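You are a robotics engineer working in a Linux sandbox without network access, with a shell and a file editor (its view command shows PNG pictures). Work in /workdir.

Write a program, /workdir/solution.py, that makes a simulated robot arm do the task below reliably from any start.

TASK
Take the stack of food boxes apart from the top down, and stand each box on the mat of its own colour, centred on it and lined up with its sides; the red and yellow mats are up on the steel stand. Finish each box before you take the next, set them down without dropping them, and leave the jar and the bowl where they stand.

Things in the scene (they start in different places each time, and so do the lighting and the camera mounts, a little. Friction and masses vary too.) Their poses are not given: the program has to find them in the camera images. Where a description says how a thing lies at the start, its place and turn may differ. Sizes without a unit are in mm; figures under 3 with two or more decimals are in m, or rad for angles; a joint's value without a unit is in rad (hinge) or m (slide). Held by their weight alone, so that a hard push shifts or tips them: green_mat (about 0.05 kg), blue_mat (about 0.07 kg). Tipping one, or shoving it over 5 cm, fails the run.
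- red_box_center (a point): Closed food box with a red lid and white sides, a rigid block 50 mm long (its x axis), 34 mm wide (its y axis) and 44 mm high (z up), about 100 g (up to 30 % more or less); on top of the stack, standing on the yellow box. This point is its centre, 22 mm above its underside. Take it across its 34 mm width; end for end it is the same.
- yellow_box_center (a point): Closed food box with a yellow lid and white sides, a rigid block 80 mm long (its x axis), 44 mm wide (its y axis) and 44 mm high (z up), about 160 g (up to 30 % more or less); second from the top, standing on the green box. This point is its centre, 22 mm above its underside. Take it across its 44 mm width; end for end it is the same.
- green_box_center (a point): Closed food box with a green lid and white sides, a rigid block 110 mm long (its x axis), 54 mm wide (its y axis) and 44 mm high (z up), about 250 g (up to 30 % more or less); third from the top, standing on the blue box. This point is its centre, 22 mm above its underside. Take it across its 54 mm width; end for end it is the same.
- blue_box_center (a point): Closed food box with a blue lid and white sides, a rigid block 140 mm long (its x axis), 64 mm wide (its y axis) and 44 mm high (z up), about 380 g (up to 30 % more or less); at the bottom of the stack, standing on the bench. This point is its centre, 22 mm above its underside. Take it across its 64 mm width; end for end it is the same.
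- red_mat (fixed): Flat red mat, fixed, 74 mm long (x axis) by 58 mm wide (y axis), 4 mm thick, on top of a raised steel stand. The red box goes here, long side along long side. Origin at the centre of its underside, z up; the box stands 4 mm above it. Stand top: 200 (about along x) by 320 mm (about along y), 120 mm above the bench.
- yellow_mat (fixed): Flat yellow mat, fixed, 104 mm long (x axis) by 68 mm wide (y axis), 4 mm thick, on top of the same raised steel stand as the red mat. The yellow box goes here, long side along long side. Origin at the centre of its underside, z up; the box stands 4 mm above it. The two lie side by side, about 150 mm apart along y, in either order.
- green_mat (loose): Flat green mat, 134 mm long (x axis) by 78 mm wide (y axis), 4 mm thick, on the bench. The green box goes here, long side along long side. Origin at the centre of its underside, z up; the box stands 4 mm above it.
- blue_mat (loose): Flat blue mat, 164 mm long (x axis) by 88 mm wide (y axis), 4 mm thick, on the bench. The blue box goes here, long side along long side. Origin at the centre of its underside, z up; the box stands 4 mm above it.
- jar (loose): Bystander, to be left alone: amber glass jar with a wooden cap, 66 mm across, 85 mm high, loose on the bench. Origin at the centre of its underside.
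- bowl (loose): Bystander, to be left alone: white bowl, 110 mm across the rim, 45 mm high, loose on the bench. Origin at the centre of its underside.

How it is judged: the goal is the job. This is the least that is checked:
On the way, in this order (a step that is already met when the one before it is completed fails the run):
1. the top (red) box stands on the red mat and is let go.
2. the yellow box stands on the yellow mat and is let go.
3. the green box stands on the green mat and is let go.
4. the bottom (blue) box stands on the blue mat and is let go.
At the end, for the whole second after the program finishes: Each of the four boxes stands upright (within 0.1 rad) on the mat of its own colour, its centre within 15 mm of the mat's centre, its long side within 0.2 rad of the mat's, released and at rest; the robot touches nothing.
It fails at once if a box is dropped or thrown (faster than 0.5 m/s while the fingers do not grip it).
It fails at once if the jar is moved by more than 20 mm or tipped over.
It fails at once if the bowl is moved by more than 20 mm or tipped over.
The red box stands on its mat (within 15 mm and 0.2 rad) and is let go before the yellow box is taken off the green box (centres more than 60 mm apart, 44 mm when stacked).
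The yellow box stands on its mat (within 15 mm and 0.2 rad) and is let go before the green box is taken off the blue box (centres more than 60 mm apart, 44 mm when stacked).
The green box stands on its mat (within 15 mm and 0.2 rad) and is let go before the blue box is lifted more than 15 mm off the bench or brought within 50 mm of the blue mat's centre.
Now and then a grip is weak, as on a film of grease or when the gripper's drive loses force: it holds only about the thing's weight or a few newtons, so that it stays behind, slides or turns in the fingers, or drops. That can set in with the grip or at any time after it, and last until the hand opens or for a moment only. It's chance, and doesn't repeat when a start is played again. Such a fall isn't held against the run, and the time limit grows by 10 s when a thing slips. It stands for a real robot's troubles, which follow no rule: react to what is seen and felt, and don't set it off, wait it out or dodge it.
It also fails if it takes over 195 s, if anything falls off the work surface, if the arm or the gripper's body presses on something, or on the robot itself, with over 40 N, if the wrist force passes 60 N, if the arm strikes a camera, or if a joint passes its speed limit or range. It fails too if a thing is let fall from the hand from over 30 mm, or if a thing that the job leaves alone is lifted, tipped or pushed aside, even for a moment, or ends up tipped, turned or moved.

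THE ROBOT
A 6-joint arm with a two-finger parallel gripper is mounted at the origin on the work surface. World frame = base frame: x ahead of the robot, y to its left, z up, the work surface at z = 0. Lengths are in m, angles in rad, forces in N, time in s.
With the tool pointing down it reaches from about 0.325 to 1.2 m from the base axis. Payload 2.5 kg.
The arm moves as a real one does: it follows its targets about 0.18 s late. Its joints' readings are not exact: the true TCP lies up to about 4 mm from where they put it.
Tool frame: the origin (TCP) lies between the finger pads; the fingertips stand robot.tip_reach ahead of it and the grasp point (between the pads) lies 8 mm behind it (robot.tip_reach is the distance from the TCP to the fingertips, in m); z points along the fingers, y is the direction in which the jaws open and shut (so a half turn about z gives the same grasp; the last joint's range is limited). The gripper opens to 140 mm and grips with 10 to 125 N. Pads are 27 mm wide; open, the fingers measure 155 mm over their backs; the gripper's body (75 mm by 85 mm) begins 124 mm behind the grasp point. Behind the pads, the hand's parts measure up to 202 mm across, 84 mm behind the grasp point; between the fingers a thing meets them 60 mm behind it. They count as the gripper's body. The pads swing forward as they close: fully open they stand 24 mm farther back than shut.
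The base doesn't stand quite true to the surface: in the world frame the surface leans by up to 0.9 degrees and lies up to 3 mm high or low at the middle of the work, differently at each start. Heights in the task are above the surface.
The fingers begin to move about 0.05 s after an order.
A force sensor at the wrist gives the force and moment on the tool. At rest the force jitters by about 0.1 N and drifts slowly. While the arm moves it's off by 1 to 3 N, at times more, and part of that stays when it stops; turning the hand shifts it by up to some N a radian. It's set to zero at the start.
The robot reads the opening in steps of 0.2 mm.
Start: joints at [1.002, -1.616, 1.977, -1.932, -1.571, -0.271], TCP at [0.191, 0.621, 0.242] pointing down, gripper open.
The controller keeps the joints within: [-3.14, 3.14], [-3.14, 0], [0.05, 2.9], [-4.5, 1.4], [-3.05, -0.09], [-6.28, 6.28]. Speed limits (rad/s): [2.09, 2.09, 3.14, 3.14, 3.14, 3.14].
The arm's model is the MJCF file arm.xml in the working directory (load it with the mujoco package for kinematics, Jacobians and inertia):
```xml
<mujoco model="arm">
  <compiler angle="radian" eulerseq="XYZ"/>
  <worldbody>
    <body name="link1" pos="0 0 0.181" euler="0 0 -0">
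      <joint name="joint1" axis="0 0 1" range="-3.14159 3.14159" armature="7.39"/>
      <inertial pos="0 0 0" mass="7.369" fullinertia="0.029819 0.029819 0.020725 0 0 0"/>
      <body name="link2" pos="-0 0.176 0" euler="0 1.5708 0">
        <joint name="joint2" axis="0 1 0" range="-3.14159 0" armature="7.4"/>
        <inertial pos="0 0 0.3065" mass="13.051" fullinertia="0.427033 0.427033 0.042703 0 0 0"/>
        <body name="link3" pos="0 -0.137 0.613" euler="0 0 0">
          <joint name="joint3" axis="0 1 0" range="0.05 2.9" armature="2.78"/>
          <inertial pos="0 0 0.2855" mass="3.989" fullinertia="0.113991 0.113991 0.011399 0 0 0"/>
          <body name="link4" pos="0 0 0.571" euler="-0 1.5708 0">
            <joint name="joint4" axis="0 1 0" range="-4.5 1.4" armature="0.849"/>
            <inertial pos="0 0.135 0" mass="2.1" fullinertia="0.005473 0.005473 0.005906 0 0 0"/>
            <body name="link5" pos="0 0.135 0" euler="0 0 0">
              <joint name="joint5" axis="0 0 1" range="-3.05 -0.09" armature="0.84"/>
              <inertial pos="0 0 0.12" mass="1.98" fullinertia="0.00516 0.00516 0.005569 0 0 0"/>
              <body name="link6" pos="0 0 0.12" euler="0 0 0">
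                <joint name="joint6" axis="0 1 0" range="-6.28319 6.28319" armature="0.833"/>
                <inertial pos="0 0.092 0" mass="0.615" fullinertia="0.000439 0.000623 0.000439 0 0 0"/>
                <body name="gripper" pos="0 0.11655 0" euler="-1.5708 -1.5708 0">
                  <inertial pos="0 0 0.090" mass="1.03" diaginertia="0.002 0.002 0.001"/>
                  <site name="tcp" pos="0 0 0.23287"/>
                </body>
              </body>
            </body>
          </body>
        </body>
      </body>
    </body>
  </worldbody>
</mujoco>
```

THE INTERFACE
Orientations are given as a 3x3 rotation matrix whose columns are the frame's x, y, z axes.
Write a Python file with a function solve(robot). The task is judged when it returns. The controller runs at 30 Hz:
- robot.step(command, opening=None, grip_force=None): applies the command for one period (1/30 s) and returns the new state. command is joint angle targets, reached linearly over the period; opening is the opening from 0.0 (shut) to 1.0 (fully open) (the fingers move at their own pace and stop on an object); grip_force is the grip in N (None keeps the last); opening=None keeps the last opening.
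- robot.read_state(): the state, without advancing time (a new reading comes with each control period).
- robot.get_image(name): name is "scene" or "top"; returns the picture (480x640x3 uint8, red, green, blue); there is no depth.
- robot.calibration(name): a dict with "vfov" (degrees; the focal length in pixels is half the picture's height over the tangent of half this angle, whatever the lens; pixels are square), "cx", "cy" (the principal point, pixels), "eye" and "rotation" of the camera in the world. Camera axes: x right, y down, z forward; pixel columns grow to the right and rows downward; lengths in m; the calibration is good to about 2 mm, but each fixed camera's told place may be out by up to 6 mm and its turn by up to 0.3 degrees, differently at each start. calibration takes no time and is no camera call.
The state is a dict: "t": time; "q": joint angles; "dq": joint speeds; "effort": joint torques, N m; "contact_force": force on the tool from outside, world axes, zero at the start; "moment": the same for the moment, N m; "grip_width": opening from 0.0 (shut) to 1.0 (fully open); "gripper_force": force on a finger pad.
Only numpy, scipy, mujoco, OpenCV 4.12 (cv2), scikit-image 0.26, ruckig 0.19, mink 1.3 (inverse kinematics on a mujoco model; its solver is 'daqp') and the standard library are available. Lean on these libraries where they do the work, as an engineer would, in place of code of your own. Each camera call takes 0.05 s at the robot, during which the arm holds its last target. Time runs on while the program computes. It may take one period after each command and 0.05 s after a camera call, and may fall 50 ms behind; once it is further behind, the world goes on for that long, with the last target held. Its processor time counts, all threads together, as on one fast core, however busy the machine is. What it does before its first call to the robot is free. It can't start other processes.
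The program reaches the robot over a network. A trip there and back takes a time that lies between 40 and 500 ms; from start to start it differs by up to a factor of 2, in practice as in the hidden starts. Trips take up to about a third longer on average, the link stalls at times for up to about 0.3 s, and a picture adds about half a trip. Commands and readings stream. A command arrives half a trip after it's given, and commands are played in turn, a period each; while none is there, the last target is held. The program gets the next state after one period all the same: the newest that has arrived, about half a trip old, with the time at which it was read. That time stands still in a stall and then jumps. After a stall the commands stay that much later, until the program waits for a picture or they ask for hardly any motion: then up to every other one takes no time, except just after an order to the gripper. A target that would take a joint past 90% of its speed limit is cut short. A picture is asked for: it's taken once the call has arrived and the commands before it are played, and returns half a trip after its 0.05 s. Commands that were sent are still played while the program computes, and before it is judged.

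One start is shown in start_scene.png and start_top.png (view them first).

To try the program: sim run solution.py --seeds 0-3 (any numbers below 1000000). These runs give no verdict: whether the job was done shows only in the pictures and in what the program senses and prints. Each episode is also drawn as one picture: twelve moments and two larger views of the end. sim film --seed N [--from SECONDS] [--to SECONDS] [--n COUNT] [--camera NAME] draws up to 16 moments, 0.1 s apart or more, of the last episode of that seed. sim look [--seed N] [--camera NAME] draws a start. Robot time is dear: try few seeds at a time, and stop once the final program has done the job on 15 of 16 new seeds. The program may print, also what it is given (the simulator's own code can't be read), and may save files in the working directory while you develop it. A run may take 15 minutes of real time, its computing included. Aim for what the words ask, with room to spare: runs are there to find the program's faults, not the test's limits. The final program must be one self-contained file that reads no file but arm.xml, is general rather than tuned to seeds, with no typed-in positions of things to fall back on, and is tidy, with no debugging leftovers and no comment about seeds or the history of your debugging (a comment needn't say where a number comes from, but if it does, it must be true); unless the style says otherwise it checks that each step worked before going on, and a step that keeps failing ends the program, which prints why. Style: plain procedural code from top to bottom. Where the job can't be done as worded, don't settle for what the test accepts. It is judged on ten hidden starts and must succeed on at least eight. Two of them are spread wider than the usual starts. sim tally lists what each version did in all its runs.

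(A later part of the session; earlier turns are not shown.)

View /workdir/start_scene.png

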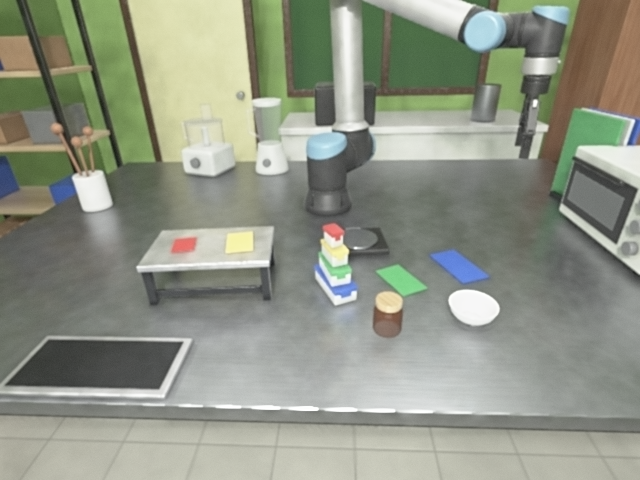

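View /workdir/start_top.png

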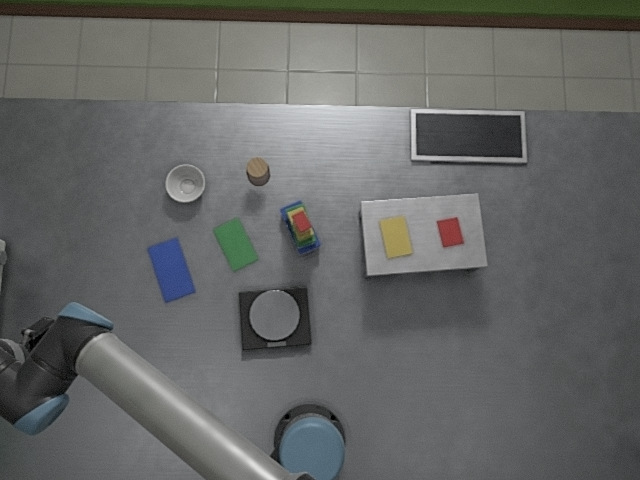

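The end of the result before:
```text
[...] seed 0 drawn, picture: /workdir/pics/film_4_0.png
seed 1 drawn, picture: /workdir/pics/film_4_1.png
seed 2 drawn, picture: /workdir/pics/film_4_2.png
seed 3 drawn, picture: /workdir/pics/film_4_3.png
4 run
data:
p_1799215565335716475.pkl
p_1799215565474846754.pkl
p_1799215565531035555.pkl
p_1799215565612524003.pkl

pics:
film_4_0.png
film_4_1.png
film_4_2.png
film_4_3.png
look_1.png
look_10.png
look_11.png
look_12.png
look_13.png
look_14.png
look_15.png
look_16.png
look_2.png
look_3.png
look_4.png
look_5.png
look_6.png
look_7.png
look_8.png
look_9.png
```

```bash
cd /workdir; python3 -c "
import cv2,numpy as np,pickle,glob
D=[pickle.load(open(f,'rb')) for f in sorted(glob.glob('data/p_*'))]
rows=[]
for d in D:
  r=[]
  for n in ('top','scene'):
    im=d[n][0][:,:,::-1]
    h=cv2.cvtColor(im,cv2.COLOR_BGR2HSV)
    m=((h[...,0]<6)|(h[...,0]>174))&(h[...,1]>150)&(h[...,2]>90)
    m[:180]=0
    N,l,st,c=cv2.connectedComponentsWithStats(m.astype('uint8'))
    ii=[i for i in range(1,N) if st[i,4]>60]
    i=min(ii,key=lambda i:c[i,0]) if n=='top' else max(ii,key=lambda i:c[i,0])
    x,y=c[i].astype(int); y+=0 if n=='top' else 30
    r.append(cv2.resize(im[y-50:y+50,x-50:x+50],None,fx=5,fy=5,interpolation=cv2.INTER_CUBIC))
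  rows.append(np.vstack(r))
cv2.imwrite('z.png',np.hstack(rows))
"
```

View /workdir/z.png

```text
Traceback (most recent call last):
  File "<string>", line 14, in <module>
    i=min(ii,key=lambda i:c[i,0]) if n=='top' else max(ii,key=lambda i:c[i,0])
      ~~~^^^^^^^^^^^^^^^^^^^^^^^^
ValueError: min() iterable argument is empty
```

```text
The path /workdir/z.png does not exist. Please provide a valid path.
```

```bash
cd /workdir; python3 -c "
import cv2,numpy as np,pickle,glob
D=[pickle.load(open(f,'rb')) for f in sorted(glob.glob('data/p_*'))]
cv2.imwrite('z0.png',np.vstack([np.hstack([d['top'][0][:,:,::-1],d['scene'][0][:,:,::-1]]) for d in D]))
for d in D: print(d['ctop']['eye'], np.std(d['top'][0].astype(float)-d['top'][1]))
"
```

View /workdir/z0.png

```text
[0.17745953 0.01295125 1.78860801] 3.2960483793882367
[0.19295636 0.01608811 1.78903055] 3.411025092756157
[0.16859772 0.00705693 1.78328589] 3.388402633554408
[ 0.18871879 -0.0107005   1.76631468] 3.1932474179832346
```

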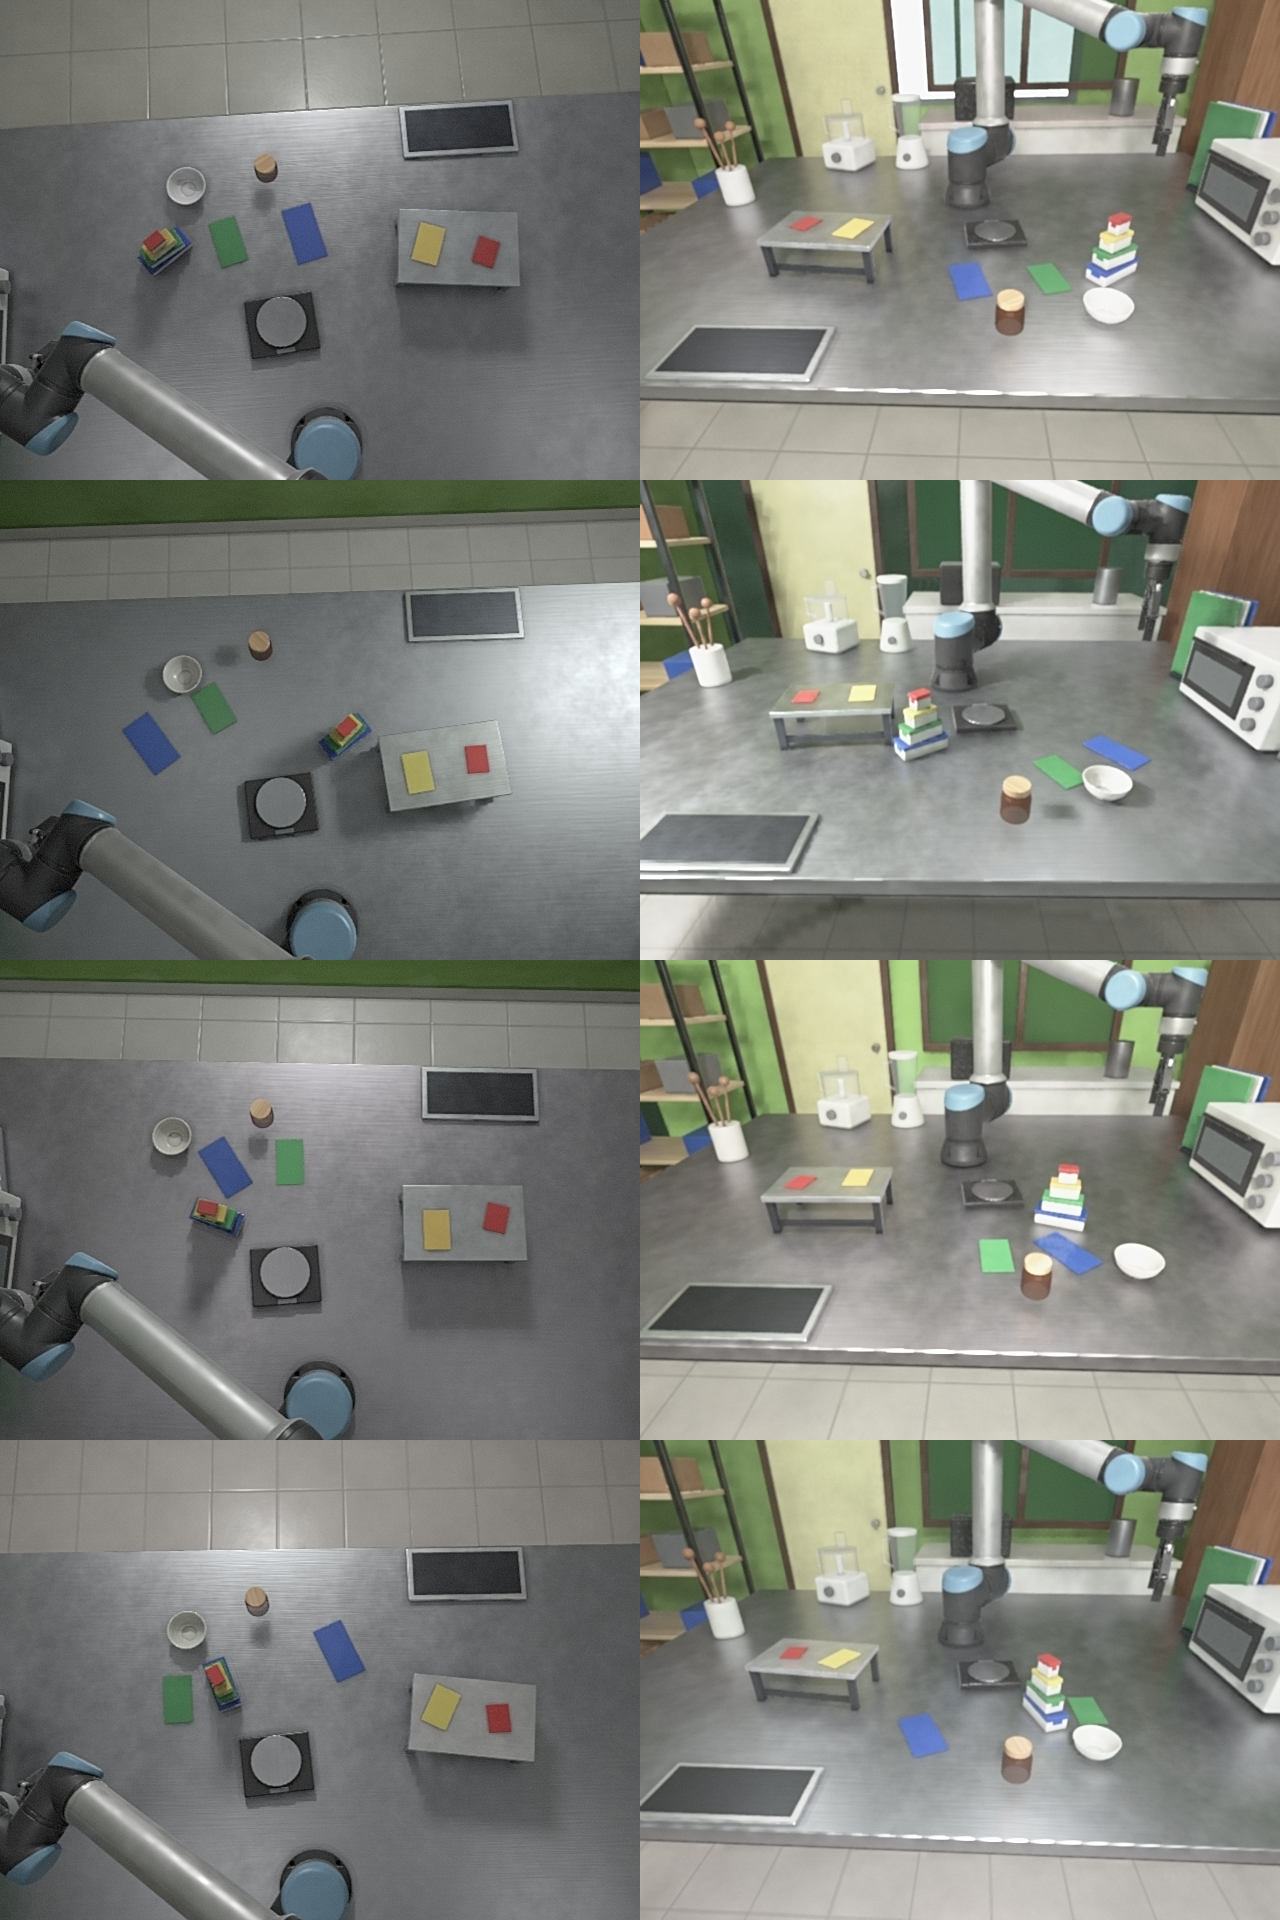

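```bash
cd /workdir; python3 -c "
import cv2,numpy as np,pickle,glob
D=[pickle.load(open(f,'rb')) for f in sorted(glob.glob('data/p_*'))]
P=[((165,250),(472,248)),((345,255),(280,245)),((217,255),(420,237)),((222,243),(405,253))]
rows=[]
for d,p in zip(D,P):
  r=[]
  for n,(x,y) in zip(('top','scene'),p):
    im=d[n][0][:,:,::-1]
    k=35 if n=='top' else 44
    r.append(cv2.resize(im[y-k:y+k,x-k:x+k],(490,490),interpolation=cv2.INTER_CUBIC))
  rows.append(np.vstack(r))
cv2.imwrite('z.png',np.hstack(rows))
im=D[0]['top'][0]
for n,(x,y) in dict(r=(154,240),rm=(486,252),ym=(429,244),gm=(228,242),bm=(304,233),jar=(265,165),bowl=(186,178),bench=(350,200)).items(): print(n,im[y,x],cv2.cvtColor(im,cv2.COLOR_RGB2HSV)[y,x])
print(im[242,205:250])
"
```

View /workdir/z.png

```text
r [130  59  58] [  0 141 130]
rm [133  61  61] [  0 138 133]
ym [164 149  89] [ 24 117 164]
gm [ 68 110  76] [ 66  97 110]
bm [ 61  78 131] [113 136 131]
jar [163 137 109] [ 16  84 163]
bowl [114 115 114] [ 60   2 115]
bench [137 138 140] [110   5 140]
[[105 106 108]
 [108 110 111]
 [105 106 108]
 [109 111 112]
 [105 107 108]
 [108 110 110]
 [101 106 104]
 [ 97 107 100]
 [ 79  96  83]
 [ 75 100  80]
 [ 72 104  78]
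 [ 74 111  81]
 [ 69 109  76]
 [ 69 110  76]
 [ 70 111  77]
 [ 71 113  78]
 [ 67 108  74]
 [ 70 112  78]
 [ 71 113  79]
 [ 66 108  73]
 [ 71 113  79]
 [ 69 111  77]
 [ 74 116  82]
 [ 68 110  76]
 [ 69 111  77]
 [ 71 113  79]
 [ 69 111  77]
 [ 72 114  80]
 [ 66 108  74]
 [ 68 109  75]
 [ 66 108  74]
 [ 68 110  76]
 [ 74 116  82]
 [ 69 110  76]
 [ 68 108  75]
 [ 75 112  82]
 [ 75 106  81]
 [ 78 102  84]
 [ 89 105  93]
 [103 113 107]
 [113 118 117]
 [112 115 115]
 [117 118 120]
 [118 119 121]
 [119 120 122]]
```

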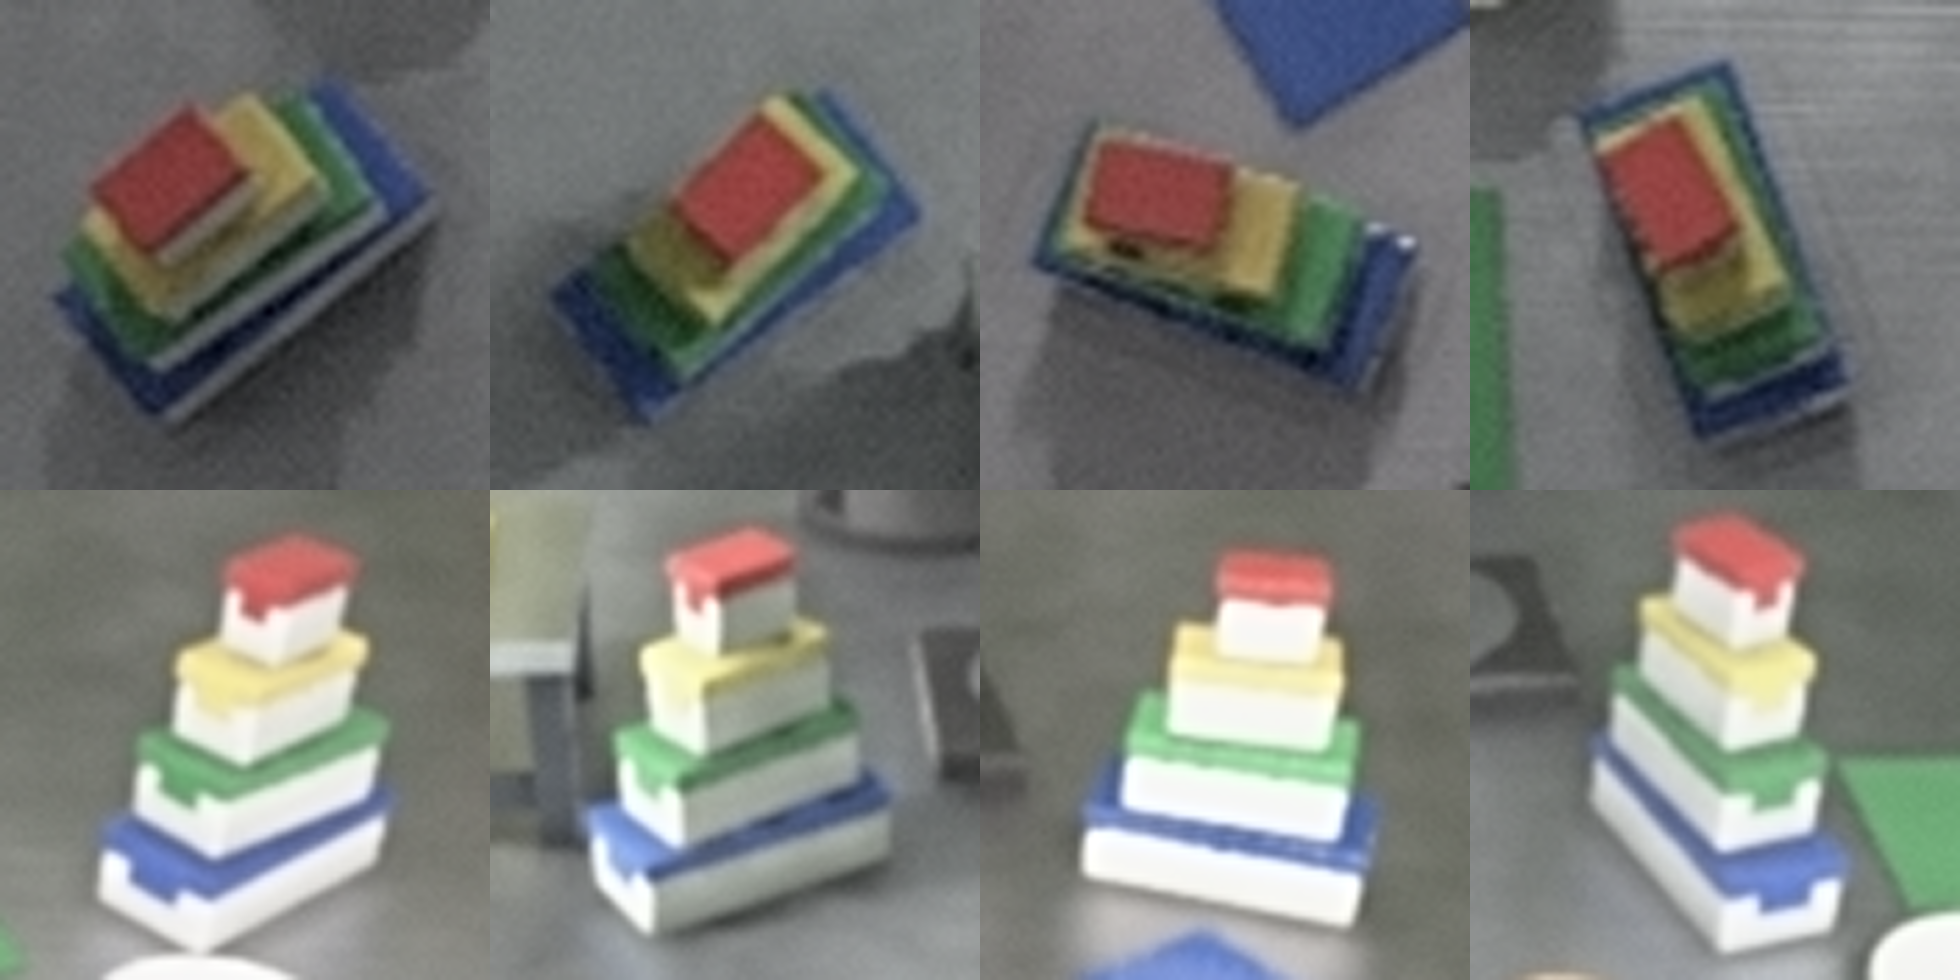

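```bash
cd /workdir; for s in $(seq 8 37); do sim look --seed $s --camera top >/dev/null; done; python3 -c "
import cv2,numpy as np,pickle,glob
L=[cv2.imread(f'pics/look_{i}.png')[110:370,100:560] for i in range(17,47)]
cv2.imwrite('m0.png',np.vstack([np.hstack(L[i:i+4]) for i in range(0,28,4)]))
D=[pickle.load(open(f,'rb')) for f in sorted(glob.glob('data/p_*'))]
for d in D:
  for n,(a,b) in (('top',(85,135)),('scene',(385,435))):
    g=cv2.GaussianBlur(np.mean(d[n],axis=(0,3)),(0,0),sigmaX=6,sigmaY=1)
    xs=np.arange(10,635,30)
    gy=np.gradient(g,axis=0)[a:b]
    if n=='top': gy=-gy
    ys=[]
    for x in xs:
      i=np.clip(gy[:,x].argmax(),1,b-a-2);l,c,r=gy[i-1:i+2,x]; ys.append(a+i+.5*(l-r)/(l-2*c+r))
    ys=np.array(ys)
    from scipy.stats import theilslopes
    s=theilslopes(ys,xs); print(n,np.round(ys-s[0]*xs-s[1],1))
"
```

View /workdir/m0.png

```text
top [ 1.2  0.4  0.4 -0.1 -0.4 -0.8 -1.2 -1.4 -1.8 -1.8 -1.8 -1.6 -1.8  6.2
  6.8  6.7  6.6 -1.1 -0.4  0.3  0.4]
scene [  3.5   3.5   3.5   3.5   3.5   3.6   3.6 -14.1 -14.8 -14.5 -14.8 -15.2
   3.6   3.6   3.4   3.5   3.5   3.4   3.5   3.5   3.5]
top [-0.7 -0.6 -0.7 -0.8 -0.8 -0.8 -1.  -0.9 -0.9 -1.  -0.9 -1.  -1.2 -1.1
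  4.6  4.5  4.5  4.8 -3.6  9.   4.6]
scene [  0.2   0.4   0.4 -19.2 -19.6 -19.9 -20.1 -19.3 -19.8 -20.8   0.   -0.1
  -0.2   0.   -0.    0.1   0.   -0.1  -0.3  -0.1  -0.2]
top [-5.8 -5.7 -5.9 -5.9 -6.3 -6.4 16.5 -1.7 -0.1 16.6 14.3 -0.2 16.7 14.2
 -0.2 -0.2 -0.4 -0.3 -5.9 -6.1 -6.1]
scene [-0.  -0.   0.1  0.1  0.1 -0.   0.   0.1  0.1  0.1  0.   0.   0.2  0.
  0.  -0.   0.   0.1  0.1  0.  -0. ]
top [-4.1 -4.1 -4.3 -0.6 13.7 -1.1 17.7 -0.3 19.  -2.   9.7 11.5 17.8  0.5
  1.5  1.6  1.4  1.6 -4.1 -4.3 -4.1]
scene [  6.8   6.8   6.8   7.    7.    6.9   7.    7.    6.9 -10.1 -10.3   7.1
   7.    7.1 -10.6 -10.6 -10.5 -10.4   7.    7.    7. ]
```

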